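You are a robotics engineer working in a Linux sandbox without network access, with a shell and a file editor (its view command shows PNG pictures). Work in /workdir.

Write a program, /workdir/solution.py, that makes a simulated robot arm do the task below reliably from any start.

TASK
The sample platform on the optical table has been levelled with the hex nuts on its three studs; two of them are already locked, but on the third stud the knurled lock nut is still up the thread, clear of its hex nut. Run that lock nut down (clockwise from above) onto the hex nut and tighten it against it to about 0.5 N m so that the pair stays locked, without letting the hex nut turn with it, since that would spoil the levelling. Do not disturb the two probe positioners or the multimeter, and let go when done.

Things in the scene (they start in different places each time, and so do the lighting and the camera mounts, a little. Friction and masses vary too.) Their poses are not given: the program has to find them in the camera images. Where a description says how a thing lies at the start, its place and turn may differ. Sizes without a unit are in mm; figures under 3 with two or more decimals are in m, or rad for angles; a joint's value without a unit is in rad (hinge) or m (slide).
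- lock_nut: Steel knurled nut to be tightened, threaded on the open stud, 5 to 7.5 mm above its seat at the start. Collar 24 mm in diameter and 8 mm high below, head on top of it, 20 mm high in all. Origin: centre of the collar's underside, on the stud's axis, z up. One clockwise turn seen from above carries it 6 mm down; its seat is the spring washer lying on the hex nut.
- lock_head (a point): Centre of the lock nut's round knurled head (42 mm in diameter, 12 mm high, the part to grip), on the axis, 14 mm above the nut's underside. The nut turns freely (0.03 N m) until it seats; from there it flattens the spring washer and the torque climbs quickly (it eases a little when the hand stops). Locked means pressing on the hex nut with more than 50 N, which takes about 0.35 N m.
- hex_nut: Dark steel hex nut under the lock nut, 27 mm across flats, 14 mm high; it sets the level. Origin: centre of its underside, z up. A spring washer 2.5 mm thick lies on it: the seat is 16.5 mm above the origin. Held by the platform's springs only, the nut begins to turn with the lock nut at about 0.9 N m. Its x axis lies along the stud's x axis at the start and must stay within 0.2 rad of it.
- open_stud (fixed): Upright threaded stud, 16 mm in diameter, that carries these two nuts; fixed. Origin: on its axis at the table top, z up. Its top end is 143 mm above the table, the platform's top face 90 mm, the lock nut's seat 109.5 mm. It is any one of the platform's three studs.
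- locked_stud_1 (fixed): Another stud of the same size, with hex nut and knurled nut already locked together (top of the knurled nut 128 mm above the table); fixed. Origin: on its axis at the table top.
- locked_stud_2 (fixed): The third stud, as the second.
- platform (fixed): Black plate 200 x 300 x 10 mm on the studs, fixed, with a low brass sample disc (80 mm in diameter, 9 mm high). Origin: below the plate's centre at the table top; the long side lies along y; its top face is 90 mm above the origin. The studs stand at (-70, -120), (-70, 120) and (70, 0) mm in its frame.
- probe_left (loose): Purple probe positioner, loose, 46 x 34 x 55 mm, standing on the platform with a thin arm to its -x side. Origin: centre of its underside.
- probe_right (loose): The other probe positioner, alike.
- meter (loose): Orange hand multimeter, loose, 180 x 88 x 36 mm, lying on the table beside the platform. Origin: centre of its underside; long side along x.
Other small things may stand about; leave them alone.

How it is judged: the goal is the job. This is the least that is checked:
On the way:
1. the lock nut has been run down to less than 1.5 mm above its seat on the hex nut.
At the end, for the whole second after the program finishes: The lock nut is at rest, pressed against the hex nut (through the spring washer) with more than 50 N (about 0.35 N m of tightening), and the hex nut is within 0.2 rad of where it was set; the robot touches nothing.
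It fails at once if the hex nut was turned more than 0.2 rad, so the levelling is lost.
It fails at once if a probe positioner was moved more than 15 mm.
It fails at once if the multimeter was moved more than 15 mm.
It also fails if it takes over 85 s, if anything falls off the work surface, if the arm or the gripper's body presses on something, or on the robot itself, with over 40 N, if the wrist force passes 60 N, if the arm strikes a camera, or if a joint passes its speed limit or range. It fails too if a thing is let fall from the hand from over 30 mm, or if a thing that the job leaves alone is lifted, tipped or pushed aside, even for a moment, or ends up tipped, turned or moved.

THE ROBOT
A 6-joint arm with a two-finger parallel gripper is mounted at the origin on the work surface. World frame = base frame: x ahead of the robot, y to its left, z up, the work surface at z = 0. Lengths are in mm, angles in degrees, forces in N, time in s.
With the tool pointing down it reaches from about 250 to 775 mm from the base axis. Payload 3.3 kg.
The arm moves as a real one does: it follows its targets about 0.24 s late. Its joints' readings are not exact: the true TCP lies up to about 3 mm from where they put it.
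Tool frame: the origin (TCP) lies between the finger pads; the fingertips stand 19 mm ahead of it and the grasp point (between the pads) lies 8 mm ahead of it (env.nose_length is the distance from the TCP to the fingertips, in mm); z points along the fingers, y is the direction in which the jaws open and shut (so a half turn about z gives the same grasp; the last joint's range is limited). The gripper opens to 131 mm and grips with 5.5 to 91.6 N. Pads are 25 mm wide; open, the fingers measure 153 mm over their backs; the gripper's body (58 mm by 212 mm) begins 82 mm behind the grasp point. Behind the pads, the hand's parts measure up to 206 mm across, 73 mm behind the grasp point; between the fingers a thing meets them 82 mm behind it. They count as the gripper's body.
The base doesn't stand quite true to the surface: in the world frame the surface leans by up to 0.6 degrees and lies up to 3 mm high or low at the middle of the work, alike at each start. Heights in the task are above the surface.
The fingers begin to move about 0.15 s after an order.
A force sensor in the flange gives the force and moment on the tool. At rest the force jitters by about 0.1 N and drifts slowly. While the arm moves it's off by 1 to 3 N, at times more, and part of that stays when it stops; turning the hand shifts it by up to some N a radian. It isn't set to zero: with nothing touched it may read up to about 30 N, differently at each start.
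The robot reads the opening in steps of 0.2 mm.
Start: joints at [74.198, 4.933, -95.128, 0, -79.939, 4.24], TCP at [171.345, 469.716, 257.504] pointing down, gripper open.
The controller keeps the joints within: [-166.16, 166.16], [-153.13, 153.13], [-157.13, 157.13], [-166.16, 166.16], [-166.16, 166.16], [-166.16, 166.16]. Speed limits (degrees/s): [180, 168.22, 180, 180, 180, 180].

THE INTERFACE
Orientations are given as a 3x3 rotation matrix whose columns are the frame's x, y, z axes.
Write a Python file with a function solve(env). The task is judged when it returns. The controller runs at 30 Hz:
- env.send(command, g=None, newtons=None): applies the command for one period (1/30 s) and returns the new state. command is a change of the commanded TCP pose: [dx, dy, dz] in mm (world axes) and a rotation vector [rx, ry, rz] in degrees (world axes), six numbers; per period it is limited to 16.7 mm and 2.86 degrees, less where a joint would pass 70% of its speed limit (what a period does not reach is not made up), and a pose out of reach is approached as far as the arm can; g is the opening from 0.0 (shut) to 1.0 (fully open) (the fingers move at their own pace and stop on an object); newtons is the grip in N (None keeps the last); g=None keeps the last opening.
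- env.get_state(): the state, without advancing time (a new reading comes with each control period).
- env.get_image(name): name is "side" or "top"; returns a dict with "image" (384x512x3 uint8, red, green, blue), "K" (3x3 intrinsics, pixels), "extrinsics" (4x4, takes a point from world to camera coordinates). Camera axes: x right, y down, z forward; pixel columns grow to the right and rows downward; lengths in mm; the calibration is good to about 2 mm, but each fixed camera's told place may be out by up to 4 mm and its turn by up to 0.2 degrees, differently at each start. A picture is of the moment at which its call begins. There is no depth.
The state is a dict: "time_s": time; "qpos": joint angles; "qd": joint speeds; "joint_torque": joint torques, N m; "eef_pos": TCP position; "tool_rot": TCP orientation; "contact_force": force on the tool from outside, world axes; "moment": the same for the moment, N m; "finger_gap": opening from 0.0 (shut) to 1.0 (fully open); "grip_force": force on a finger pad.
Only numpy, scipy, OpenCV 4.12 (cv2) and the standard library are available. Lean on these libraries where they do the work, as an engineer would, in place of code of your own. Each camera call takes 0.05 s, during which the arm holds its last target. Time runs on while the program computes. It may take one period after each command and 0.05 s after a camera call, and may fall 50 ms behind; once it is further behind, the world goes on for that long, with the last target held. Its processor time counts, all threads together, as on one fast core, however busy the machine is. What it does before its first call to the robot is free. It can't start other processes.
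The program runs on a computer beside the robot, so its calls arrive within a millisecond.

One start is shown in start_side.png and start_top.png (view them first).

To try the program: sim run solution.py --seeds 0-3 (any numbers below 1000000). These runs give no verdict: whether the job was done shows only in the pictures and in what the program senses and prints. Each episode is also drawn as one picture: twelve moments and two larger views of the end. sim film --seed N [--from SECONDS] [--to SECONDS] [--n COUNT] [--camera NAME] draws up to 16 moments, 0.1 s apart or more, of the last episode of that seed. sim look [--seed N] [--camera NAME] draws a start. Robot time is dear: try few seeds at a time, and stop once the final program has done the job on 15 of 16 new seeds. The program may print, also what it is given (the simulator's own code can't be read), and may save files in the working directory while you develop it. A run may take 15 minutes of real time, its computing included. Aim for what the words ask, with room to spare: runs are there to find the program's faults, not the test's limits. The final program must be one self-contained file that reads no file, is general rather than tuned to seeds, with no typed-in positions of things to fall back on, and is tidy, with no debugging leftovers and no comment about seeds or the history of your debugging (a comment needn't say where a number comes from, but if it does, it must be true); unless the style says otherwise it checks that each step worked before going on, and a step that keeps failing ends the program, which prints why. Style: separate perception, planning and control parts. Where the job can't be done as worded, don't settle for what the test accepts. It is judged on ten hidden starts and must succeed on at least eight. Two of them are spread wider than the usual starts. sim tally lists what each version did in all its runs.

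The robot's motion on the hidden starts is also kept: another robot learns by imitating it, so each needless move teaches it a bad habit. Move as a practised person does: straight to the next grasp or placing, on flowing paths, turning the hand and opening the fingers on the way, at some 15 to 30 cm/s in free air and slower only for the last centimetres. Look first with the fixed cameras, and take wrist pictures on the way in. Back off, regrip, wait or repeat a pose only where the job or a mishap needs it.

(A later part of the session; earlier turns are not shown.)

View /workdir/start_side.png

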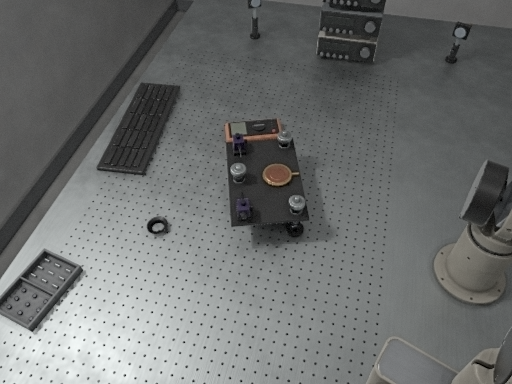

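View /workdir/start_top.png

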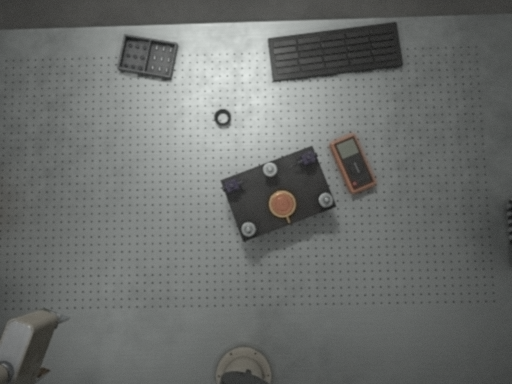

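```bash
cd /workdir; cat > head.py <<'E'
"""Run the loose lock nut of the sample platform down and tighten it to 0.5 N m.

Perception finds the three studs and tells which nut stands high. Planning lays
out the hand's paths. Control grips the nut, centres on it by feel and turns it
in strokes of the wrist until the flange reads the wanted torque.

Units: mm, degrees, N, N m and s, unless a name says otherwise.
"""
from collections import deque

import cv2
import numpy as np
from scipy.spatial.transform import Rotation

# The scene
STUDS = np.array([[-70.0, -120.0], [-70.0, 120.0], [70.0, 0.0]])
PLATE_HALF = np.array([100.0, 150.0])
DISC_RADIUS = 40.0
DISC_RIM_Z = 94.0
HEAD_RADIUS = 21.0
LOCKED_TOP_Z = 128.0
OPEN_RISE = (6.5, 9.0)      # of the open nut over a locked one
OPEN_HEAD_Z = 129.75        # middle of the range of the head's centre
PITCH = 6.0

# The robot
DT = 1 / 30
LAG = 0.24
FULL_OPENING = 131.0
GRASP_AHEAD = 8.0
WRIST_LIMIT = 158.0         # keeps clear of the last joint's stop


class StepFailed(Exception):
    """A step of the job did not work; the message says why."""


# ---------------------------------------------------------------- perception

class View:
    """One fixed camera's picture, averaged over a few shots, with its geometry."""

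    def __init__(self, shots):
        extrinsics = np.asarray(shots[0]["extrinsics"], float)
        self.projection = np.asarray(shots[0]["K"], float) @ extrinsics[:3]
        rgb = np.mean([shot["image"] for shot in shots], axis=0, dtype=np.float32)
        self.log_rgb = np.log(rgb + 10)     # differences do not depend on the light level

    def project(self, points):
        p = points @ self.projection[:, :3].T + self.projection[:, 3]
        return p[..., :2] / p[..., 2:]

    def sample(self, pixels):
        return cv2.remap(self.log_rgb, pixels.astype(np.float32), None,
                         cv2.INTER_CUBIC, borderMode=cv2.BORDER_REPLICATE)

    def rim_contrast(self, centres, radius, reach_px=0.8):
        """Colour inside minus outside, around level circles: (centres, rim points, 3)."""
        a = np.linspace(0, 2 * np.pi, 48, endpoint=False)
        rim = radius * np.column_stack([np.cos(a), np.sin(a), np.zeros_like(a)])
        outline = self.project(centres.mean(axis=0) + rim)
        along = np.roll(outline, -1, axis=0) - np.roll(outline, 1, axis=0)
        outward = along[:, ::-1] * [-1, 1]
        outward *= reach_px / np.linalg.norm(outward, axis=1, keepdims=True)
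        pixels = self.project(centres[:, None] + rim)
        return self.sample(pixels - outward) - self.sample(pixels + outward)


def planar_rotation(rad):
    return np.array([[np.cos(rad), -np.sin(rad)], [np.sin(rad), np.cos(rad)]])


def lattice(*axes):
    return np.stack(np.meshgrid(*axes, indexing="ij"), axis=-1)


def find_platform(top):
    """Rough stud positions, from a template of a dark plate with three bright heads."""
    cell, half = 5.0, 200.0
    ground = lattice(np.arange(0, 1050, cell), np.arange(-700, 700, cell), [110.0])[:, :, 0]
    plan_view = top.sample(top.project(ground)).mean(axis=2)
    ticks = np.arange(-half, half + 1, cell)
    local = lattice(ticks, ticks)
    outside = (np.abs(local) - PLATE_HALF).max(axis=-1)
    to_stud = np.linalg.norm(local[:, :, None] - STUDS, axis=-1).min(axis=-1)
    heads = to_stud < HEAD_RADIUS - 3
    plate = (outside < -4) & (to_stud > HEAD_RADIUS + 5)
    table = (outside > 4) & (outside < 20)
    template = (heads / heads.sum() + table / table.sum()
                - 2 * plate / plate.sum()).astype(np.float32)
    matches = []
    for yaw in range(-180, 180, 5):
        turn = cv2.getRotationMatrix2D((half / cell, half / cell), yaw, 1)
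        turned = cv2.warpAffine(template, turn, template.shape)
        _, score, _, (col, row) = cv2.minMaxLoc(
            cv2.matchTemplate(plan_view, turned - turned.mean(), cv2.TM_CCORR))
        matches.append((score, row, col, yaw))
    _, row, col, yaw = max(matches)
    return ground[row, col, :2] + half + STUDS @ planar_rotation(np.radians(yaw)).T


def find_circle(view, xy, z, radius, span):
    """Centre of a bright level circle near xy, and the clearness of its rim (0 to 1)."""
    for reach, step in ((span, 2.0), (2.0, 0.25)):
        ticks = np.arange(-reach, reach + step / 2, step)
        centres = lattice(xy[0] + ticks, xy[1] + ticks, [z]).reshape(-1, 3)
        red = view.rim_contrast(centres, radius, reach_px=1.0)[..., 0]
        scores = np.tanh(red / 0.5).mean(axis=1)
        xy = centres[scores.argmax(), :2]
    return xy, scores.max()


def fit_stud_pattern(points):
    """The known stud triangle, moved rigidly onto three measured points."""
    model = STUDS - STUDS.mean(axis=0)
    m = model.T @ (points - points.mean(axis=0))
    turn = planar_rotation(np.arctan2(m[0, 1] - m[1, 0], np.trace(m)))
    return points.mean(axis=0) + model @ turn.T


def raised_evidence(side, xy):
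    """How much better a nut's top face fits at the open height than at the locked one."""
    def best_fit(low, high):
        heights = LOCKED_TOP_Z + np.arange(low - 2.0, high + 1.6, 0.5)
        centres = lattice(xy[0] + np.linspace(-1.5, 1.5, 7), [xy[1]], heights).reshape(-1, 3)
        rim = side.rim_contrast(centres, HEAD_RADIUS - 0.5)
        brighter = rim.mean(axis=2)
        edge = np.hypot(np.maximum(brighter, -0.5 * brighter), 2 * rim.std(axis=2))
        # The face is darker within about two thirds of its radius.
        recess = -side.rim_contrast(centres, 0.69 * HEAD_RADIUS).mean(axis=2)
        return (np.tanh(edge / 0.3) + 0.5 * np.tanh(recess / 0.15)).mean(axis=1).max()

    return best_fit(*OPEN_RISE) - best_fit(0.0, 0.0)


def locate_studs(top, side):
    """The three studs' xy, the one most likely to carry the open nut first."""
    heads = [find_circle(top, xy, LOCKED_TOP_Z, HEAD_RADIUS - 0.5, 14)
             for xy in find_platform(top)]
    seen = np.array([xy for xy, _ in heads])
    studs = fit_stud_pattern(seen)
    if min(clear for _, clear in heads) < 0.3 or np.abs(seen - studs).max() > 5:
        raise StepFailed("the platform's three nuts were not found in the top picture")
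    # The sample disc, seen by both cameras, shows how far their calibrations disagree.
    disc_top, clear_top = find_circle(top, studs.mean(axis=0), DISC_RIM_Z, DISC_RADIUS, 40)
    disc_side, clear_side = find_circle(side, disc_top, DISC_RIM_Z, DISC_RADIUS, 24)
    if min(clear_top, clear_side) < 0.3:
        raise StepFailed("the sample disc was not found in both pictures")
    shift = disc_side - disc_top
    evidence = np.array([raised_evidence(side, xy + shift) for xy in studs])
    return studs[np.argsort(-evidence)] + shift * [0.5, 0.25]


def look(env):
    top, side = (View([env.get_image(name) for _ in range(2)]) for name in ("top", "side"))
    return locate_studs(top, side)

E
cat > tp.py <<'E'
import pickle,numpy as np,time,sys,importlib
S=importlib.import_module(sys.argv[1]);np.set_printoptions(precision=2,suppress=True)
reg=pickle.load(open('reg.pkl','rb'));f=S.raised_evidence;ev=[]
S.raised_evidence=lambda *a:(ev.append(f(*a)),ev[-1])[1]
for i in range(40):
    d=pickle.load(open(f'data/s{i}.pkl','rb'));ev.clear();t=time.process_time()
    r=S.locate_studs(S.View(d['top'][:2]),S.View(d['side'][:2]));k=np.argmax(reg[i][2])
    print(i,np.array(ev),np.argmax(ev)==k,round(np.diff(np.sort(ev))[1],2),r[0],r[0]-reg[i][0][k],round(time.process_time()-t,2))
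E
python3 tp.py head
```

```bash
cd /workdir; cat head.py > exp.py; cat >> exp.py <<'E'
import pickle
def solve(env):
    xy=look(env)[0];s=env.get_state();log=[]
    cmd=np.r_[s['eef_pos'],0.]
    def go(t,g=None,n=None,tag=''):
        nonlocal cmd,s
        d=t-cmd;s=env.send([*d[:3],0,0,d[3]],g,n);cmd=np.array(t);log.append((tag,cmd.copy(),s))
    def hold(k,g=None,n=None,tag=''):
        for _ in range(k):go(cmd,g,n,tag)
    def mv(d,k,tag):
        c=cmd.copy()
        for u in np.linspace(0,1,k+1)[1:]:go(c+np.array(d)*u,tag=tag)
    p0=cmd[:3].copy();G=np.r_[xy,138];A=np.r_[xy,250]
    dq1=np.degrees(np.arctan2(xy[1],xy[0])-np.arctan2(p0[1],p0[0]));dy=dq1+s['qpos'][5]+155
    t=np.linspace(0,1,300)[:,None];B=(1-t)**3*p0+3*t*(1-t)*A+t**3*G
    L=np.r_[0,np.cumsum(np.linalg.norm(np.diff(B,axis=0),axis=1))]
    try:
        for u in np.linspace(0,1,100):
            w=u*u*(3-2*u);go(np.r_[[np.interp(w*L[-1],L,B[:,k]) for k in range(3)],w*dy],.52,8,'app')
        hold(15,tag='w');f0=s['contact_force'].copy()
        hold(35,0,8,'close')
        y=s['tool_rot'][:,1];e=(s['finger_gap']*131-42)/2*np.sign((s['contact_force']-f0)@y)
        mv([*(e*y[:2]),0,0],5,'c1');hold(20,tag='c1')
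        mv([0,0,-.5,-30],20,'t');hold(15,tag='t')
        for k in range(110):
            f=s['contact_force']-f0
            if np.linalg.norm(f)>40:break
            go(cmd+[*(f[:2]*.005),-2.5/60,-2.5],tag='turn')
        hold(15,tag='h');hold(15,0,40,'hard')
        y=s['tool_rot'][:,1];x=s['tool_rot'][:,0]
        for v in (y,x,np.array([0,0,1.])):
            mv([*(v*.5),0],1,'step');hold(18,tag='step');mv([*(-v*.5),0],1,'back');hold(15,tag='back')
        hold(20,.45,tag='open');mv([0,0,0,260],95,'rew');hold(12,tag='rew');m0=s['moment'][2];f0=s['contact_force'].copy();hold(25,0,40,'close')
        for k in range(250):
            f=s['contact_force']-f0
            if np.linalg.norm(f)>40 or abs(s['moment'][2]-m0)>.25:break
            go(cmd+[*(f[:2]*.003),-1/60,-1],tag='turn2')
        hold(20,tag='h')
        for k in range(250):
            if abs(s['moment'][2]-m0)>.5:break
            go(cmd+[0,0,-.2/60,-.2],tag='tight')
        hold(30,tag='h');hold(20,.5,tag='open');mv([0,0,60,0],20,'up')
    finally:
        pickle.dump(log,open('exp.pkl','wb'))
E
sim run exp.py --seeds 3; python3 -c "import matplotlib"; cat > pe.py <<'E'
import pickle,numpy as np
np.set_printoptions(precision=2,suppress=True,linewidth=200)
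L=pickle.load(open('exp.pkl','rb'));f0=L[114][2]['contact_force'];m0=L[114][2]['moment']
for i,(t,c,s) in enumerate(L):
    if i>90 and i%(2 if t in('close','open') else 12 if t=='rew' else 4)==0:
        f=s['contact_force']-f0;print(i,t,c,s['eef_pos']-c[:3],'q6 %.1f'%s['qpos'][5],'F',f,'Ft',(f@s['tool_rot'])[:2],'Mz %.3f gap %.1f g %.1f'%((s['moment']-m0)[2],s['finger_gap']*131,s['grip_force']))
E
python3 pe.py > o.txt; head -c 29000 o.txt
```

```text
0 [-0.36 -0.03 -0.44] True 0.32 [544.42  -5.21] [-0.49 -0.23] 0.09
1 [-0.11 -0.26 -0.54] True 0.16 [588.9   40.52] [ 0.06 -2.07] 0.07
2 [-0.39 -0.25 -0.18] False 0.07 [679.62 -89.54] [ 101.37 -155.72] 0.07
3 [ 0.01 -0.29  0.  ] False 0.01 [ 433.34 -156.84] [-130.93 -128.92] 0.07
4 [-0.62 -0.13 -0.23] False 0.1 [525.81 239.57] [ 71.74 227.44] 0.07
5 [-0.51 -0.18 -0.4 ] True 0.22 [484.45 161.86] [-0.38 -1.23] 0.06
6 [-0.42 -0.23 -0.4 ] True 0.18 [488.39  67.99] [ 0.16 -0.65] 0.07
7 [-0.2  -0.24 -0.17] True 0.03 [595.25  50.22] [ 0.03 -0.77] 0.07
8 [-0.24 -0.48 -0.46] False 0.22 [ 466.67 -105.05] [  46.99 -237.1 ] 0.06
9 [-0.12 -0.54 -0.38] True 0.25 [ 592.17 -183.4 ] [-2.25  0.41] 0.06
10 [-0.36  0.15 -0.58] True 0.52 [493.35 -20.96] [ 2.86 -0.11] 0.06
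11 [-0.06 -0.23 -0.14] False 0.08 [452.26 -49.08] [-168.03  -69.91] 0.06
12 [-0.24 -0.45 -0.51] True 0.21 [518.64  74.26] [ 0.55 -1.73] 0.06
13 [-0.36 -0.36 -0.23] False 0.12 [578.42 186.12] [155.36  90.68] 0.06
14 [-0.3  -0.77 -0.45] False 0.14 [ 536.46 -104.52] [  62.25 -234.62] 0.07
15 [-0.31 -0.62 -0.39] False 0.08 [418.16 -74.88] [ -74.72 -229.42] 0.06
16 [ 0.22 -0.19 -0.31] True 0.4 [566.82 -93.09] [ 1.06 -1.51] 0.06
17 [-0.14 -0.31 -0.13] True 0.01 [623.72 -55.43] [ 1.88 -2.02] 0.06
18 [-0.12 -0.27 -0.18] False 0.06 [441.03 -11.85] [-169.2   -75.52] 0.06
19 [-0.35 -0.27 -0.16] False 0.11 [659.72 125.2 ] [168.74  70.66] 0.06
20 [-0.41 -0.07 -0.45] True 0.34 [476.68  49.94] [ 1.42 -0.47] 0.06
21 [-0.21 -0.19 -0.16] True 0.04 [600.52  62.64] [-3.73 -2.81] 0.06
22 [-0.44 -0.39 -0.16] False 0.22 [624.14 -90.36] [  94.35 -160.68] 0.06
23 [-0.17 -0.18 -0.21] False 0.01 [ 500.38 -130.47] [-166.76  -78.91] 0.06
24 [ 0.03 -0.38 -0.5 ] True 0.4 [ 532.98 -186.94] [ 1.45 -2.15] 0.06
25 [-0.49 -0.54 -0.4 ] False 0.08 [690.06 -85.05] [ 128.77 -133.73] 0.06
26 [-0.45 -0.44  0.11] True 0.55 [685.  -58.2] [ 3.8  -1.49] 0.06
27 [-0.24 -0.09 -0.35] False 0.14 [509.12 176.34] [ 27.34 237.89] 0.06
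28 [-0.24 -0.8  -0.28] False 0.03 [610.44 -89.83] [  77.02 -228.27] 0.06
29 [-0.23 -0.5   0.24] True 0.47 [ 580.99 -140.83] [-1.06  0.22] 0.06
30 [-0.27 -0.03 -0.36] False 0.23 [469.4   89.43] [-11.88 238.16] 0.06
31 [-0.59 -0.41  0.17] True 0.58 [ 642.18 -218.21] [-1.62 -0.81] 0.06
32 [-0.07 -0.1  -0.34] False 0.03 [ 507.9  -196.65] [ -29.02 -239.56] 0.06
33 [-0.24 -0.35  0.02] True 0.26 [597.32 -43.85] [ 0.35 -0.58] 0.06
34 [-0.67 -0.27 -0.4 ] True 0.13 [450.32 221.48] [0.95 0.19] 0.06
35 [-0.04 -0.13 -0.63] True 0.1 [ 540.94 -237.94] [-1.81 -0.42] 0.06
36 [-0.22 -0.22 -0.11] True 0.11 [710.58 -85.36] [ 0.71 -1.22] 0.06
37 [-0.22 -0.55 -0.44] False 0.23 [ 493.82 -129.7 ] [  35.11 -238.93] 0.06
38 [ 0.1  -0.23 -0.62] True 0.33 [ 475.77 -275.73] [-1.11 -1.01] 0.06
39 [-0.64 -0.82 -0.45] False 0.19 [628.07 -64.87] [ 123.32 -139.81] 0.06
```

```text
seed 3: ran (25.03 s)
  peaks (forces smoothed over 0.04 s; joint_speed as a share of its limit): {'wrist_N': 22.23, 'joint_speed': 0.48}
seed 3 drawn, picture: /workdir/pics/film_41_3.png
1 run
92 app [ 433.33 -156.94  148.65   68.38] [-1.64  5.65 34.01] q6 -149.9 F [ 0.78 -0.74 -0.15] Ft [-1.08  0.03] Mz 0.001 gap 68.2 g 0.0
96 app [ 433.34 -156.96  140.01   69.18] [-0.61  2.1  24.58] q6 -152.1 F [-1.   -0.05  0.28] Ft [ 0.7  -0.72] Mz 0.006 gap 68.2 g 0.0
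100 w [ 433.34 -156.96  138.     69.37] [-0.28  1.02 12.57] q6 -153.5 F [-0.83  0.29  0.  ] Ft [ 0.81 -0.34] Mz 0.006 gap 68.2 g 0.0
104 w [ 433.34 -156.96  138.     69.37] [-0.16  0.66  4.96] q6 -154.2 F [-0.15 -0.07 -0.58] Ft [ 0.06 -0.15] Mz 0.002 gap 68.2 g 0.0
108 w [ 433.34 -156.96  138.     69.37] [0.2  0.41 2.36] q6 -154.5 F [ 0.03  0.28 -0.1 ] Ft [0.16 0.23] Mz 0.003 gap 68.2 g 0.0
112 w [ 433.34 -156.96  138.     69.37] [0.33 0.28 1.45] q6 -154.6 F [-0.19  0.46 -0.  ] Ft [0.44 0.22] Mz -0.002 gap 68.2 g 0.0
116 close [ 433.34 -156.96  138.     69.37] [0.25 0.23 0.93] q6 -154.6 F [-0.37  0.31  0.16] Ft [ 0.48 -0.  ] Mz 0.001 gap 68.2 g 0.0
118 close [ 433.34 -156.96  138.     69.37] [0.22 0.24 0.77] q6 -154.6 F [-0.18  0.2   0.2 ] Ft [0.26 0.04] Mz -0.005 gap 68.2 g 0.0
120 close [ 433.34 -156.96  138.     69.37] [0.18 0.23 0.66] q6 -154.6 F [-0.2   0.17  0.29] Ft [ 0.26 -0.  ] Mz 0.003 gap 63.1 g 0.0
122 close [ 433.34 -156.96  138.     69.37] [0.17 0.22 0.59] q6 -154.6 F [-0.08  0.31  0.36] Ft [0.26 0.18] Mz 0.001 gap 50.2 g 0.0
124 close [ 433.34 -156.96  138.     69.37] [-0.26 -0.34  0.49] q6 -154.6 F [-5.09  3.73  6.11] Ft [ 6.29 -0.49] Mz -0.039 gap 41.7 g 8.0
126 close [ 433.34 -156.96  138.     69.37] [-0.27 -0.34  0.47] q6 -154.6 F [-3.6   4.2   9.48] Ft [5.47 0.82] Mz -0.039 gap 41.7 g 8.0
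128 close [ 433.34 -156.96  138.     69.37] [-0.27 -0.33  0.46] q6 -154.6 F [-3.7   4.34  9.3 ] Ft [5.64 0.87] Mz -0.044 gap 41.7 g 8.0
130 close [ 433.34 -156.96  138.     69.37] [-0.26 -0.33  0.47] q6 -154.6 F [-3.63  4.59  9.52] Ft [5.74 1.1 ] Mz -0.041 gap 41.7 g 8.0
132 close [ 433.34 -156.96  138.     69.37] [-0.27 -0.34  0.46] q6 -154.6 F [-3.68  4.34  9.2 ] Ft [5.62 0.88] Mz -0.036 gap 41.7 g 8.0
134 close [ 433.34 -156.96  138.     69.37] [-0.27 -0.33  0.47] q6 -154.6 F [-3.66  4.65  9.7 ] Ft [5.8  1.13] Mz -0.037 gap 41.7 g 8.0
136 close [ 433.34 -156.96  138.     69.37] [-0.27 -0.33  0.46] q6 -154.6 F [-3.5   4.4   9.39] Ft [5.52 1.04] Mz -0.048 gap 41.7 g 8.0
138 close [ 433.34 -156.96  138.     69.37] [-0.27 -0.33  0.46] q6 -154.6 F [-3.57  4.39  9.19] Ft [5.57 1.  ] Mz -0.042 gap 41.7 g 8.0
140 close [ 433.34 -156.96  138.     69.37] [-0.27 -0.33  0.46] q6 -154.6 F [-3.84  4.23  9.39] Ft [5.67 0.7 ] Mz -0.046 gap 41.7 g 8.0
142 close [ 433.34 -156.96  138.     69.37] [-0.27 -0.33  0.46] q6 -154.6 F [-3.61  4.5   9.43] Ft [5.67 1.05] Mz -0.041 gap 41.7 g 8.0
144 close [ 433.34 -156.96  138.     69.37] [-0.27 -0.33  0.46] q6 -154.6 F [-3.54  4.51  9.25] Ft [5.63 1.1 ] Mz -0.042 gap 41.7 g 8.0
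146 close [ 433.34 -156.96  138.     69.37] [-0.27 -0.33  0.47] q6 -154.6 F [-3.51  4.41  9.46] Ft [5.53 1.05] Mz -0.041 gap 41.7 g 8.0
148 close [ 433.34 -156.96  138.     69.37] [-0.27 -0.33  0.47] q6 -154.6 F [-3.64  4.45  9.12] Ft [5.65 0.99] Mz -0.047 gap 41.7 g 8.0
152 c1 [ 433.28 -157.03  138.     69.37] [-0.21 -0.27  0.46] q6 -154.6 F [-3.81  4.35  9.24] Ft [5.72 0.8 ] Mz -0.035 gap 41.7 g 8.0
156 c1 [ 433.24 -157.07  138.     69.37] [-0.18 -0.23  0.47] q6 -154.6 F [-3.7   4.41  9.38] Ft [5.68 0.92] Mz -0.045 gap 41.7 g 8.0
160 c1 [ 433.24 -157.07  138.     69.37] [-0.18 -0.22  0.46] q6 -154.6 F [-3.71  4.47  9.26] Ft [5.73 0.96] Mz -0.043 gap 41.7 g 8.0
164 c1 [ 433.24 -157.07  138.     69.37] [-0.17 -0.22  0.47] q6 -154.6 F [-3.7   4.46  9.16] Ft [5.71 0.96] Mz -0.042 gap 41.7 g 8.0
168 c1 [ 433.24 -157.07  138.     69.37] [-0.18 -0.23  0.47] q6 -154.6 F [-3.42  4.23  9.3 ] Ft [5.35 0.97] Mz -0.043 gap 41.7 g 8.0
172 c1 [ 433.24 -157.07  138.     69.37] [-0.18 -0.23  0.46] q6 -154.6 F [-3.54  4.73  9.37] Ft [5.77 1.27] Mz -0.037 gap 41.7 g 8.0
176 t [ 433.24 -157.07  137.95   66.37] [-0.18 -0.22  0.51] q6 -154.6 F [-3.64  4.3   9.3 ] Ft [5.56 0.88] Mz -0.043 gap 41.7 g 8.0
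180 t [ 433.24 -157.07  137.85   60.37] [-0.14 -0.31  0.59] q6 -153.2 F [-0.6  -2.06  0.77] Ft [-0.94 -1.93] Mz 0.339 gap 41.7 g 8.0
184 t [ 433.24 -157.07  137.75   54.37] [ 0.23 -0.9   0.71] q6 -149.1 F [-0.38 -6.02 -0.45] Ft [-4.08 -4.44] Mz 0.341 gap 41.7 g 8.0
188 t [ 433.24 -157.07  137.65   48.37] [ 0.13 -1.22  0.84] q6 -143.9 F [-1.09 -7.58 -0.2 ] Ft [-5.24 -5.58] Mz 0.342 gap 41.7 g 8.0
192 t [ 433.24 -157.07  137.55   42.37] [ 0.01 -1.61  0.97] q6 -138.2 F [-1.16 -8.15 -0.22] Ft [-6.21 -5.4 ] Mz 0.349 gap 41.7 g 8.0
196 t [ 433.24 -157.07  137.5    39.37] [-0.14 -2.09  1.06] q6 -132.3 F [ -2.8  -10.08  -0.47] Ft [-7.71 -7.07] Mz 0.348 gap 41.7 g 8.0
200 t [ 433.24 -157.07  137.5    39.37] [-0.35 -2.34  0.91] q6 -127.9 F [ -4.23 -11.     1.46] Ft [-8.53 -8.13] Mz 0.346 gap 41.7 g 8.0
204 t [ 433.24 -157.07  137.5    39.37] [-0.47 -2.41  0.82] q6 -125.9 F [ -4.88 -11.43   1.88] Ft [-8.99 -8.6 ] Mz 0.340 gap 41.7 g 8.0
208 t [ 433.24 -157.07  137.5    39.37] [-0.51 -2.41  0.78] q6 -125.2 F [ -5.   -11.41   1.99] Ft [-9.04 -8.59] Mz 0.346 gap 41.7 g 8.0
212 turn [ 433.17 -157.24  137.38   31.87] [-0.48 -2.26  0.88] q6 -124.7 F [ -5.02 -11.32   1.56] Ft [-9.02 -8.49] Mz 0.357 gap 41.7 g 8.0
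216 turn [ 433.06 -157.47  137.21   21.87] [-0.6  -2.19  0.89] q6 -120.8 F [ -5.94 -11.39   1.23] Ft [-9.4  -8.76] Mz 0.354 gap 41.7 g 8.0
220 turn [ 432.93 -157.7   137.04   11.87] [-0.97 -2.19  0.74] q6 -113.4 F [ -8.04 -11.79   1.71] Ft [-10.56  -9.61] Mz 0.350 gap 41.7 g 8.0
224 turn [ 432.75 -157.93  136.88    1.87] [-1.43 -2.09  0.42] q6 -104.3 F [-11.21 -11.34   2.37] Ft [-11.55 -11.01] Mz 0.352 gap 41.7 g 8.0
228 turn [ 432.51 -158.15  136.71   -8.13] [-1.91 -1.89  0.04] q6 -94.7 F [-13.09  -9.98   2.66] Ft [-12.25 -11.03] Mz 0.353 gap 41.7 g 8.0
232 turn [ 432.21 -158.32  136.54  -18.13] [-2.39 -1.65 -0.37] q6 -84.9 F [-15.84  -6.68   3.  ] Ft [-11.84 -12.5 ] Mz 0.355 gap 41.7 g 8.0
236 turn [ 431.9  -158.44  136.38  -28.13] [-2.85 -1.35 -0.71] q6 -74.9 F [-15.62  -3.84   2.27] Ft [-11.25 -11.52] Mz 0.351 gap 41.7 g 8.0
240 turn [ 431.57 -158.5   136.21  -38.13] [-3.32 -1.03 -1.05] q6 -65.0 F [-17.2   -0.38   2.82] Ft [-11.47 -12.85] Mz 0.358 gap 41.7 g 8.0
244 turn [ 431.24 -158.49  136.04  -48.13] [-3.47 -0.34 -1.42] q6 -55.0 F [-15.65   1.44   2.51] Ft [-11.17 -11.09] Mz 0.357 gap 41.7 g 8.0
248 turn [ 430.92 -158.44  135.88  -58.13] [-3.63  0.27 -1.79] q6 -45.0 F [-15.24   4.73   2.68] Ft [-10.96 -11.64] Mz 0.361 gap 41.7 g 8.0
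252 turn [ 430.63 -158.32  135.71  -68.13] [-3.75  0.84 -2.14] q6 -35.0 F [-15.02   8.26   2.37] Ft [-11.43 -12.81] Mz 0.369 gap 41.7 g 8.0
256 turn [ 430.33 -158.13  135.54  -78.13] [-3.9   1.39 -2.51] q6 -25.0 F [-14.73  11.85   2.56] Ft [-12.61 -14.12] Mz 0.378 gap 41.9 g 8.0
260 turn [ 430.04 -157.88  135.38  -88.13] [-4.01  1.9  -2.87] q6 -15.0 F [-12.5   13.84   1.96] Ft [-12.67 -13.71] Mz 0.395 gap 41.9 g 8.0
264 turn [ 429.82 -157.58  135.21  -98.13] [-4.06  2.19 -3.1 ] q6 -5.0 F [-9.49 17.48  1.39] Ft [-12.58 -15.43] Mz 0.406 gap 42.7 g 8.0
268 turn [ 429.65 -157.23  135.04 -108.13] [-4.05  2.31 -3.22] q6 5.0 F [-6.69 18.48  2.06] Ft [-12.83 -14.93] Mz 0.410 gap 43.9 g 8.0
272 turn [ 429.53 -156.85  134.88 -118.13] [-3.98  2.32 -3.24] q6 15.0 F [-4.27 19.07  1.68] Ft [-13.45 -14.2 ] Mz 0.428 gap 45.1 g 8.0
276 turn [ 429.47 -156.46  134.71 -128.13] [-3.14  2.15 -3.17] q6 25.1 F [-1.31 20.11  0.42] Ft [-14.14 -14.36] Mz 0.417 gap 45.7 g 8.0
280 turn [ 429.48 -156.07  134.54 -138.13] [-2.04  2.1  -3.02] q6 35.1 F [ 3.5  18.97  0.77] Ft [-12.5 -14.7] Mz 0.417 gap 45.1 g 8.0
284 turn [ 429.57 -155.69  134.38 -148.13] [-1.01  1.88 -2.84] q6 45.2 F [ 6.32 18.58 -0.28] Ft [-13.13 -14.58] Mz 0.402 gap 44.3 g 8.0
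288 turn [ 429.73 -155.32  134.21 -158.13] [-0.13  1.63 -2.65] q6 55.2 F [ 9.86 17.17 -0.41] Ft [-12.97 -14.96] Mz 0.389 gap 43.3 g 8.0
292 turn [ 429.95 -154.99  134.04 -168.13] [ 0.66  1.38 -2.44] q6 65.3 F [13.25 14.73 -1.4 ] Ft [-12.41 -15.43] Mz 0.383 gap 42.1 g 8.0
296 turn [ 430.21 -154.71  133.88 -178.13] [ 0.95  1.04 -2.26] q6 75.3 F [13.6  11.07 -0.54] Ft [-11.27 -13.44] Mz 0.384 gap 41.7 g 8.0
300 turn [ 430.47 -154.52  133.71 -188.13] [ 1.04  0.74 -2.09] q6 85.4 F [13.33  5.92 -0.43] Ft [ -8.32 -11.97] Mz 0.373 gap 41.7 g 8.0
304 turn [ 430.74 -154.42  133.54 -198.13] [ 0.94  0.04 -1.84] q6 95.4 F [11.52  4.59 -1.29] Ft [-8.39 -9.13] Mz 0.358 gap 41.7 g 8.0
308 turn [ 430.97 -154.35  133.38 -208.13] [ 0.68 -0.58 -1.6 ] q6 105.4 F [10.56  1.31  0.28] Ft [-6.54 -8.39] Mz 0.357 gap 41.7 g 8.0
312 turn [ 431.17 -154.34  133.21 -218.13] [ 0.29 -1.1  -1.37] q6 115.5 F [ 5.96 -1.1  -1.19] Ft [-3.07 -5.23] Mz 0.349 gap 41.7 g 8.0
316 turn [ 431.2  -154.37  133.04 -228.13] [-0.17 -1.56 -1.2 ] q6 125.5 F [-3.7  -0.92 -1.05] Ft [3.45 1.63] Mz 0.349 gap 41.7 g 8.0
320 h [ 431.14 -154.37  132.92 -235.63] [-0.17 -1.54 -1.08] q6 135.5 F [-4.72 -0.41 -0.69] Ft [4.32 1.94] Mz 0.343 gap 41.7 g 8.0
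324 h [ 431.14 -154.37  132.92 -235.63] [-0.21 -1.51 -1.08] q6 143.9 F [-5.06  0.94 -0.32] Ft [4.4  2.67] Mz 0.328 gap 41.7 g 8.0
328 h [ 431.14 -154.37  132.92 -235.63] [-0.24 -1.5  -1.08] q6 148.0 F [-5.02  1.68 -0.52] Ft [4.33 3.04] Mz 0.329 gap 41.7 g 8.0
332 h [ 431.14 -154.37  132.92 -235.63] [-0.21 -1.45 -1.06] q6 149.7 F [-1.2  -1.46 -2.92] Ft [ 1.54 -1.1 ] Mz 0.320 gap 41.7 g 8.0
336 hard [ 431.14 -154.37  132.92 -235.63] [-0.11 -1.37 -1.04] q6 150.2 F [  0.94  -5.37 -10.43] Ft [ 0.45 -5.43] Mz 0.742 gap 41.3 g 40.0
340 hard [ 431.14 -154.37  132.92 -235.63] [-0.09 -1.34 -1.02] q6 150.4 F [  0.29  -8.09 -15.44] Ft [ 1.74 -7.88] Mz 0.985 gap 41.3 g 40.0
344 hard [ 431.14 -154.37  132.92 -235.63] [-0.08 -1.35 -1.02] q6 150.5 F [  0.44  -8.52 -15.88] Ft [ 1.69 -8.34] Mz 1.081 gap 41.3 g 40.0
348 hard [ 431.14 -154.37  132.92 -235.63] [-0.09 -1.34 -1.02] q6 150.5 F [  0.26  -8.54 -16.15] Ft [ 1.87 -8.31] Mz 1.121 gap 41.3 g 40.0
352 step [ 431.01 -153.89  132.92 -235.63] [ 0.05 -1.82 -1.01] q6 150.5 F [  0.16  -8.89 -16.27] Ft [ 2.05 -8.62] Mz 1.136 gap 41.3 g 40.0
356 step [ 431.01 -153.89  132.92 -235.63] [ 0.05 -1.82 -1.02] q6 150.5 F [  0.64  -9.82 -15.19] Ft [ 1.82 -9.64] Mz 1.127 gap 41.3 g 40.0
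360 step [ 431.01 -153.89  132.92 -235.63] [ 0.04 -1.81 -1.02] q6 150.5 F [  0.42 -10.42 -16.06] Ft [  2.17 -10.16] Mz 1.135 gap 41.3 g 40.0
364 step [ 431.01 -153.89  132.92 -235.63] [ 0.05 -1.81 -1.02] q6 150.5 F [  0.51 -10.42 -16.3 ] Ft [  2.08 -10.18] Mz 1.129 gap 41.3 g 40.0
368 step [ 431.01 -153.89  132.92 -235.63] [ 0.04 -1.81 -1.01] q6 150.5 F [  0.44 -10.34 -16.35] Ft [  2.13 -10.08] Mz 1.140 gap 41.3 g 40.0
372 back [ 431.14 -154.37  132.92 -235.63] [-0.09 -1.33 -1.02] q6 150.5 F [  0.38 -10.18 -16.53] Ft [ 2.15 -9.92] Mz 1.133 gap 41.3 g 40.0
376 back [ 431.14 -154.37  132.92 -235.63] [-0.08 -1.33 -1.02] q6 150.5 F [  0.58 -10.23 -16.27] Ft [  1.97 -10.02] Mz 1.135 gap 41.3 g 40.0
380 back [ 431.14 -154.37  132.92 -235.63] [-0.07 -1.33 -1.01] q6 150.5 F [  0.55 -10.18 -16.68] Ft [ 1.99 -9.96] Mz 1.136 gap 41.3 g 40.0
384 back [ 431.14 -154.37  132.92 -235.63] [-0.08 -1.33 -1.02] q6 150.5 F [  0.57 -10.35 -16.61] Ft [  2.01 -10.13] Mz 1.134 gap 41.3 g 40.0
388 step [ 430.65 -154.5   132.92 -235.63] [ 0.4  -1.21 -1.02] q6 150.5 F [  0.4  -10.31 -16.36] Ft [  2.16 -10.05] Mz 1.136 gap 41.3 g 40.0
392 step [ 430.65 -154.5   132.92 -235.63] [ 0.4  -1.21 -1.02] q6 150.5 F [  1.51 -10.32 -14.61] Ft [  1.09 -10.33] Mz 1.132 gap 41.3 g 40.0
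396 step [ 430.65 -154.5   132.92 -235.63] [ 0.39 -1.2  -1.02] q6 150.5 F [  1.77 -10.38 -14.96] Ft [  0.85 -10.46] Mz 1.140 gap 41.3 g 40.0
400 step [ 430.65 -154.5   132.92 -235.63] [ 0.4  -1.2  -1.03] q6 150.5 F [  1.2  -10.21 -14.63] Ft [  1.37 -10.16] Mz 1.136 gap 41.3 g 40.0
404 back [ 431.14 -154.37  132.92 -235.63] [-0.08 -1.32 -1.02] q6 150.5 F [  1.47 -10.31 -14.7 ] Ft [  1.13 -10.32] Mz 1.134 gap 41.3 g 40.0
408 back [ 431.14 -154.37  132.92 -235.63] [-0.08 -1.32 -1.02] q6 150.5 F [  1.48 -10.17 -14.65] Ft [  1.09 -10.18] Mz 1.133 gap 41.3 g 40.0
412 back [ 431.14 -154.37  132.92 -235.63] [-0.09 -1.33 -1.02] q6 150.5 F [  1.48 -10.44 -14.8 ] Ft [  1.15 -10.45] Mz 1.127 gap 41.3 g 40.0
416 back [ 431.14 -154.37  132.92 -235.63] [-0.09 -1.33 -1.02] q6 150.5 F [  1.2  -10.31 -14.53] Ft [  1.39 -10.25] Mz 1.128 gap 41.3 g 40.0
420 step [ 431.14 -154.37  133.42 -235.63] [-0.08 -1.33 -1.52] q6 150.5 F [  1.49 -10.19 -14.88] Ft [  1.08 -10.21] Mz 1.129 gap 41.3 g 40.0
424 step [ 431.14 -154.37  133.42 -235.63] [-0.09 -1.33 -1.53] q6 150.5 F [  1.52 -10.24 -14.66] Ft [  1.06 -10.26] Mz 1.142 gap 41.3 g 40.0
428 step [ 431.14 -154.37  133.42 -235.63] [-0.08 -1.33 -1.52] q6 150.5 F [  1.44 -10.34 -14.84] Ft [  1.17 -10.34] Mz 1.132 gap 41.3 g 40.0
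432 step [ 431.14 -154.37  133.42 -235.63] [-0.09 -1.33 -1.53] q6 150.5 F [  1.35 -10.3  -14.6 ] Ft [  1.25 -10.27] Mz 1.137 gap 41.3 g 40.0
436 step [ 431.14 -154.37  133.42 -235.63] [-0.09 -1.33 -1.53] q6 150.5 F [  1.13 -10.5  -14.83] Ft [  1.5  -10.42] Mz 1.139 gap 41.3 g 40.0
440 back [ 431.14 -154.37  132.92 -235.63] [-0.09 -1.33 -1.03] q6 150.5 F [  1.12 -10.47 -14.85] Ft [  1.51 -10.38] Mz 1.137 gap 41.3 g 40.0
444 back [ 431.14 -154.37  132.92 -235.63] [-0.09 -1.33 -1.03] q6 150.5 F [  1.39 -10.23 -14.91] Ft [  1.19 -10.22] Mz 1.136 gap 41.3 g 40.0
448 back [ 431.14 -154.37  132.92 -235.63] [-0.09 -1.32 -1.03] q6 150.5 F [  1.31 -10.12 -14.71] Ft [  1.23 -10.09] Mz 1.128 gap 41.3 g 40.0
452 back [ 431.14 -154.37  132.92 -235.63] [-0.09 -1.32 -1.03] q6 150.5 F [  1.36 -10.34 -14.6 ] Ft [  1.24 -10.32] Mz 1.132 gap 41.3 g 40.0
456 open [ 431.14 -154.37  132.92 -235.63] [-0.09 -1.33 -1.02] q6 150.5 F [  1.44 -10.28 -14.75] Ft [  1.15 -10.28] Mz 1.134 gap 41.3 g 40.0
458 open [ 431.14 -154.37  132.92 -235.63] [-0.09 -1.32 -1.03] q6 150.5 F [  1.41 -10.09 -14.65] Ft [  1.14 -10.09] Mz 1.133 gap 41.3 g 40.0
460 open [ 431.14 -154.37  132.92 -235.63] [-0.35 -1.11 -0.97] q6 150.7 F [-1.71 -0.98 -1.48] Ft [ 1.9  -0.52] Mz 0.031 gap 46.5 g 0.0
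462 open [ 431.14 -154.37  132.92 -235.63] [-0.7  -0.91 -0.93] q6 150.7 F [-0.51 -0.73  0.32] Ft [ 0.68 -0.58] Mz 0.034 gap 55.6 g 0.0
464 open [ 431.14 -154.37  132.92 -235.63] [-0.76 -0.75 -0.95] q6 150.7 F [-0.37 -0.89 -0.45] Ft [ 0.58 -0.77] Mz 0.038 gap 58.1 g 0.0
466 open [ 431.14 -154.37  132.92 -235.63] [-0.77 -0.4  -0.98] q6 150.7 F [-0.23 -0.67 -0.3 ] Ft [ 0.39 -0.59] Mz 0.038 gap 58.7 g 0.0
468 open [ 431.14 -154.37  132.92 -235.63] [-0.79 -0.11 -1.01] q6 150.7 F [-0.23 -1.06 -0.48] Ft [ 0.48 -0.97] Mz 0.036 gap 58.9 g 0.0
470 open [ 431.14 -154.37  132.92 -235.63] [-0.75  0.04 -0.87] q6 150.7 F [-0.89 -0.87 -0.3 ] Ft [ 1.08 -0.62] Mz 0.037 gap 58.9 g 0.0
472 open [ 431.14 -154.37  132.92 -235.63] [-0.68  0.14 -0.62] q6 150.7 F [-0.62 -1.16 -0.32] Ft [ 0.89 -0.97] Mz 0.041 gap 58.9 g 0.0
474 open [ 431.14 -154.37  132.92 -235.63] [-0.62  0.21 -0.42] q6 150.7 F [-0.73 -1.05 -0.33] Ft [ 0.96 -0.84] Mz 0.033 gap 58.9 g 0.0
480 rew [ 431.14 -154.37  132.92 -219.21] [-0.56  0.3  -0.16] q6 147.7 F [ 0.29 -1.44  0.64] Ft [ 0.15 -1.46] Mz 0.033 gap 58.9 g 0.0
492 rew [ 431.14 -154.37  132.92 -186.37] [-0.57  0.31 -0.17] q6 120.3 F [-1.43 -1.45  0.29] Ft [ 2.04 -0.03] Mz 0.049 gap 58.9 g 0.0
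504 rew [ 431.14 -154.37  132.92 -153.53] [-0.57  0.31 -0.17] q6 87.7 F [-0.14 -1.63  0.5 ] Ft [ 1.62 -0.23] Mz 0.060 gap 58.9 g 0.0
516 rew [ 431.14 -154.37  132.92 -120.69] [-0.57  0.31 -0.18] q6 54.9 F [ 0.   -2.36 -0.97] Ft [2.22 0.81] Mz 0.056 gap 58.9 g 0.0
528 rew [ 431.14 -154.37  132.92  -87.84] [-0.57  0.3  -0.17] q6 22.0 F [ 0.5  -0.91 -0.42] Ft [0.95 0.42] Mz 0.052 gap 58.9 g 0.0
540 rew [ 431.14 -154.37  132.92  -55.  ] [-0.57  0.31 -0.17] q6 -10.8 F [ 2.11 -1.73 -0.15] Ft [2.24 1.57] Mz 0.025 gap 58.9 g 0.0
552 rew [ 431.14 -154.37  132.92  -22.16] [-0.57  0.3  -0.17] q6 -43.6 F [ 1.53 -0.98 -0.12] Ft [0.88 1.59] Mz 0.012 gap 58.9 g 0.0
564 rew [ 431.14 -154.37  132.92   10.68] [-0.57  0.3  -0.17] q6 -76.5 F [ 1.16 -0.31  0.13] Ft [0.28 1.17] Mz -0.011 gap 58.9 g 0.0
576 rew [ 431.14 -154.37  132.92   24.37] [-0.57  0.31 -0.17] q6 -104.8 F [ 0.67 -0.34 -0.14] Ft [-0.34  0.67] Mz 0.002 gap 58.9 g 0.0
582 close [ 431.14 -154.37  132.92   24.37] [-0.56  0.31 -0.16] q6 -108.4 F [ 1.04 -0.16 -0.4 ] Ft [-0.22  1.03] Mz -0.014 gap 58.9 g 0.0
584 close [ 431.14 -154.37  132.92   24.37] [-0.56  0.3  -0.16] q6 -108.8 F [ 1.15  0.09 -0.41] Ft [0.02 1.15] Mz -0.017 gap 58.9 g 0.0
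586 close [ 431.14 -154.37  132.92   24.37] [-0.36  0.25  0.  ] q6 -109.0 F [ 1.1  -0.22 -0.09] Ft [-0.29  1.08] Mz -0.018 gap 58.1 g 0.0
588 close [ 431.14 -154.37  132.92   24.37] [-0.14  0.19  0.19] q6 -109.2 F [ 1.12 -0.21 -0.39] Ft [-0.29  1.1 ] Mz -0.013 gap 47.9 g 0.0
590 close [ 431.14 -154.37  132.92   24.37] [0.02 0.19 0.25] q6 -109.2 F [ 3.01 -2.26 -5.39] Ft [-2.47  2.84] Mz -0.083 gap 41.3 g 40.0
592 close [ 431.14 -154.37  132.92   24.37] [0.03 0.19 0.25] q6 -109.3 F [ 2.91 -2.3  -5.71] Ft [-2.51  2.73] Mz -0.165 gap 41.3 g 40.0
594 close [ 431.14 -154.37  132.92   24.37] [0.02 0.19 0.25] q6 -109.3 F [ 3.22 -2.26 -5.82] Ft [-2.49  3.04] Mz -0.222 gap 41.3 g 40.0
596 close [ 431.14 -154.37  132.92   24.37] [0.02 0.19 0.25] q6 -109.3 F [ 3.35 -2.35 -5.89] Ft [-2.59  3.16] Mz -0.263 gap 41.3 g 40.0
598 close [ 431.14 -154.37  132.92   24.37] [0.03 0.19 0.25] q6 -109.3 F [ 3.22 -2.14 -5.55] Ft [-2.38  3.05] Mz -0.292 gap 41.3 g 40.0
600 close [ 431.14 -154.37  132.92   24.37] [0.02 0.19 0.25] q6 -109.3 F [ 3.19 -2.17 -5.67] Ft [-2.4   3.02] Mz -0.314 gap 41.3 g 40.0
602 close [ 431.14 -154.37  132.92   24.37] [0.02 0.19 0.25] q6 -109.3 F [ 3.12 -2.13 -5.65] Ft [-2.35  2.95] Mz -0.330 gap 41.3 g 40.0
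604 close [ 431.14 -154.37  132.92   24.37] [0.02 0.19 0.25] q6 -109.4 F [ 3.17 -2.42 -5.58] Ft [-2.65  2.98] Mz -0.341 gap 41.3 g 40.0
606 close [ 431.14 -154.37  132.92   24.37] [0.02 0.19 0.25] q6 -109.4 F [ 3.03 -2.26 -5.59] Ft [-2.49  2.86] Mz -0.349 gap 41.3 g 40.0
608 h [ 431.14 -154.37  132.92   24.37] [0.02 0.19 0.25] q6 -109.4 F [ 3.04 -2.16 -5.93] Ft [-2.39  2.87] Mz -0.352 gap 41.3 g 40.0
612 h [ 431.14 -154.37  132.92   24.37] [0.02 0.19 0.25] q6 -109.4 F [ 3.04 -2.24 -5.85] Ft [-2.46  2.87] Mz -0.365 gap 41.3 g 40.0
616 h [ 431.14 -154.37  132.92   24.37] [0.02 0.19 0.25] q6 -109.4 F [ 1.92 -2.02 -7.71] Ft [-2.16  1.76] Mz -0.363 gap 41.3 g 40.0
620 h [ 431.14 -154.37  132.92   24.37] [0.02 0.19 0.26] q6 -109.4 F [ 2.3  -2.42 -7.77] Ft [-2.58  2.11] Mz -0.369 gap 41.3 g 40.0
624 h [ 431.14 -154.37  132.92   24.37] [0.03 0.2  0.26] q6 -109.4 F [ 2.42 -2.06 -7.28] Ft [-2.24  2.26] Mz -0.364 gap 41.3 g 40.0
628 tight [ 431.14 -154.37  132.91   23.97] [0.03 0.2  0.26] q6 -109.4 F [ 2.25 -2.23 -7.43] Ft [-2.39  2.08] Mz -0.365 gap 41.3 g 40.0
632 tight [ 431.14 -154.37  132.9    23.17] [0.03 0.19 0.28] q6 -109.3 F [ 2.29 -2.27 -7.51] Ft [-2.43  2.12] Mz -0.123 gap 41.3 g 40.0
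636 h [ 431.14 -154.37  132.89   22.57] [0.03 0.19 0.3 ] q6 -108.8 F [ 2.85 -1.91 -8.04] Ft [-2.09  2.72] Mz 0.972 gap 41.3 g 40.0
640 h [ 431.14 -154.37  132.89   22.57] [0.04 0.28 0.3 ] q6 -108.2 F [  3.23  -2.79 -10.  ] Ft [-2.97  3.07] Mz 1.694 gap 41.3 g 40.0
644 h [ 431.14 -154.37  132.89   22.57] [0.04 0.41 0.31] q6 -107.9 F [ 3.25 -1.26 -8.57] Ft [-1.42  3.19] Mz 1.687 gap 41.3 g 40.0
648 h [ 431.14 -154.37  132.89   22.57] [0.05 0.47 0.33] q6 -107.7 F [  2.9   -1.01 -12.21] Ft [-1.14  2.85] Mz 1.707 gap 41.3 g 40.0
652 h [ 431.14 -154.37  132.89   22.57] [0.05 0.49 0.33] q6 -107.6 F [  3.05  -0.55 -12.13] Ft [-0.69  3.02] Mz 1.744 gap 41.3 g 40.0
656 h [ 431.14 -154.37  132.89   22.57] [0.05 0.5  0.33] q6 -107.6 F [  2.68  -0.32 -11.69] Ft [-0.44  2.67] Mz 1.704 gap 41.3 g 40.0
660 h [ 431.14 -154.37  132.89   22.57] [0.05 0.5  0.33] q6 -107.6 F [  2.79  -0.32 -11.61] Ft [-0.45  2.78] Mz 1.731 gap 41.3 g 40.0
664 h [ 431.14 -154.37  132.89   22.57] [0.05 0.5  0.33] q6 -107.6 F [  3.01  -0.25 -11.92] Ft [-0.39  3.  ] Mz 1.747 gap 41.3 g 40.0
666 open [ 431.14 -154.37  132.89   22.57] [0.05 0.5  0.33] q6 -107.6 F [  2.68  -0.29 -11.64] Ft [-0.41  2.66] Mz 1.751 gap 41.3 g 40.0
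668 open [ 431.14 -154.37  132.89   22.57] [0.05 0.51 0.33] q6 -107.6 F [  2.98  -0.25 -11.87] Ft [-0.39  2.97] Mz 1.756 gap 41.3 g 40.0
670 open [ 431.14 -154.37  132.89   22.57] [0.04 0.5  0.4 ] q6 -107.4 F [ 0.2   0.33 -0.81] Ft [0.33 0.22] Mz -0.013 gap 42.3 g 0.0
672 open [ 431.14 -154.37  132.89   22.57] [0.46 0.4  1.22] q6 -107.3 F [ 0.87  0.12 -0.17] Ft [0.09 0.87] Mz -0.008 gap 52.4 g 0.0
674 open [ 431.14 -154.37  132.89   22.57] [1.01 0.24 1.89] q6 -107.3 F [0.72 0.06 0.03] Ft [0.03 0.72] Mz -0.009 gap 62.1 g 0.0
676 open [ 431.14 -154.37  132.89   22.57] [1.14 0.22 2.07] q6 -107.3 F [ 0.93  0.06 -0.41] Ft [0.03 0.93] Mz -0.012 gap 64.7 g 0.0
678 open [ 431.14 -154.37  132.89   22.57] [1.13 0.21 2.07] q6 -107.3 F [ 0.93  0.06 -0.45] Ft [0.02 0.93] Mz -0.011 gap 65.3 g 0.0
680 open [ 431.14 -154.37  132.89   22.57] [1.13 0.22 2.08] q6 -107.3 F [ 0.75  0.04 -0.28] Ft [0.01 0.75] Mz -0.007 gap 65.4 g 0.0
682 open [ 431.14 -154.37  132.89   22.57] [1.13 0.21 2.07] q6 -107.3 F [ 0.9  -0.08 -0.33] Ft [-0.11  0.9 ] Mz -0.008 gap 65.4 g 0.0
684 open [ 431.14 -154.37  132.89   22.57] [1.14 0.22 2.08] q6 -107.3 F [ 0.62 -0.   -0.29] Ft [-0.03  0.62] Mz -0.006 gap 65.4 g 0.0
688 up [ 431.14 -154.37  141.89   22.57] [ 1.14  0.21 -6.9 ] q6 -107.3 F [ 0.76  0.21 -0.82] Ft [0.18 0.76] Mz -0.013 gap 65.4 g 0.0
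692 up [ 431.14 -154.37  153.89   22.57] [  0.93   0.27 -15.52] q6 -107.4 F [ 1.77  0.06 -1.45] Ft [-0.01  1.77] Mz -0.010 gap 65.4 g 0.0
696 up [ 431.14 -154.37  165.89   22.57] [  0.74   0.32 -18.46] q6 -107.4 F [ 1.57  0.05 -1.14] Ft [-0.01  1.57] Mz -0.008 gap 65.4 g 0.0
700 up [ 431.14 -154.37  177.89   22.57] [  0.76   0.32 -19.33] q6 -107.5 F [ 1.36  0.44 -0.99] Ft [0.38 1.38] Mz -0.006 gap 65.4 g 0.0
704 up [ 431.14 -154.37  189.89   22.57] [  0.6    0.36 -19.85] q6 -107.5 F [ 0.55 -0.06 -0.51] Ft [-0.08  0.55] Mz -0.011 gap 65.4 g 0.0
Traceback (most recent call last):
  File "<string>", line 1, in <module>
    import matplotlib
ModuleNotFoundError: No module named 'matplotlib'
```

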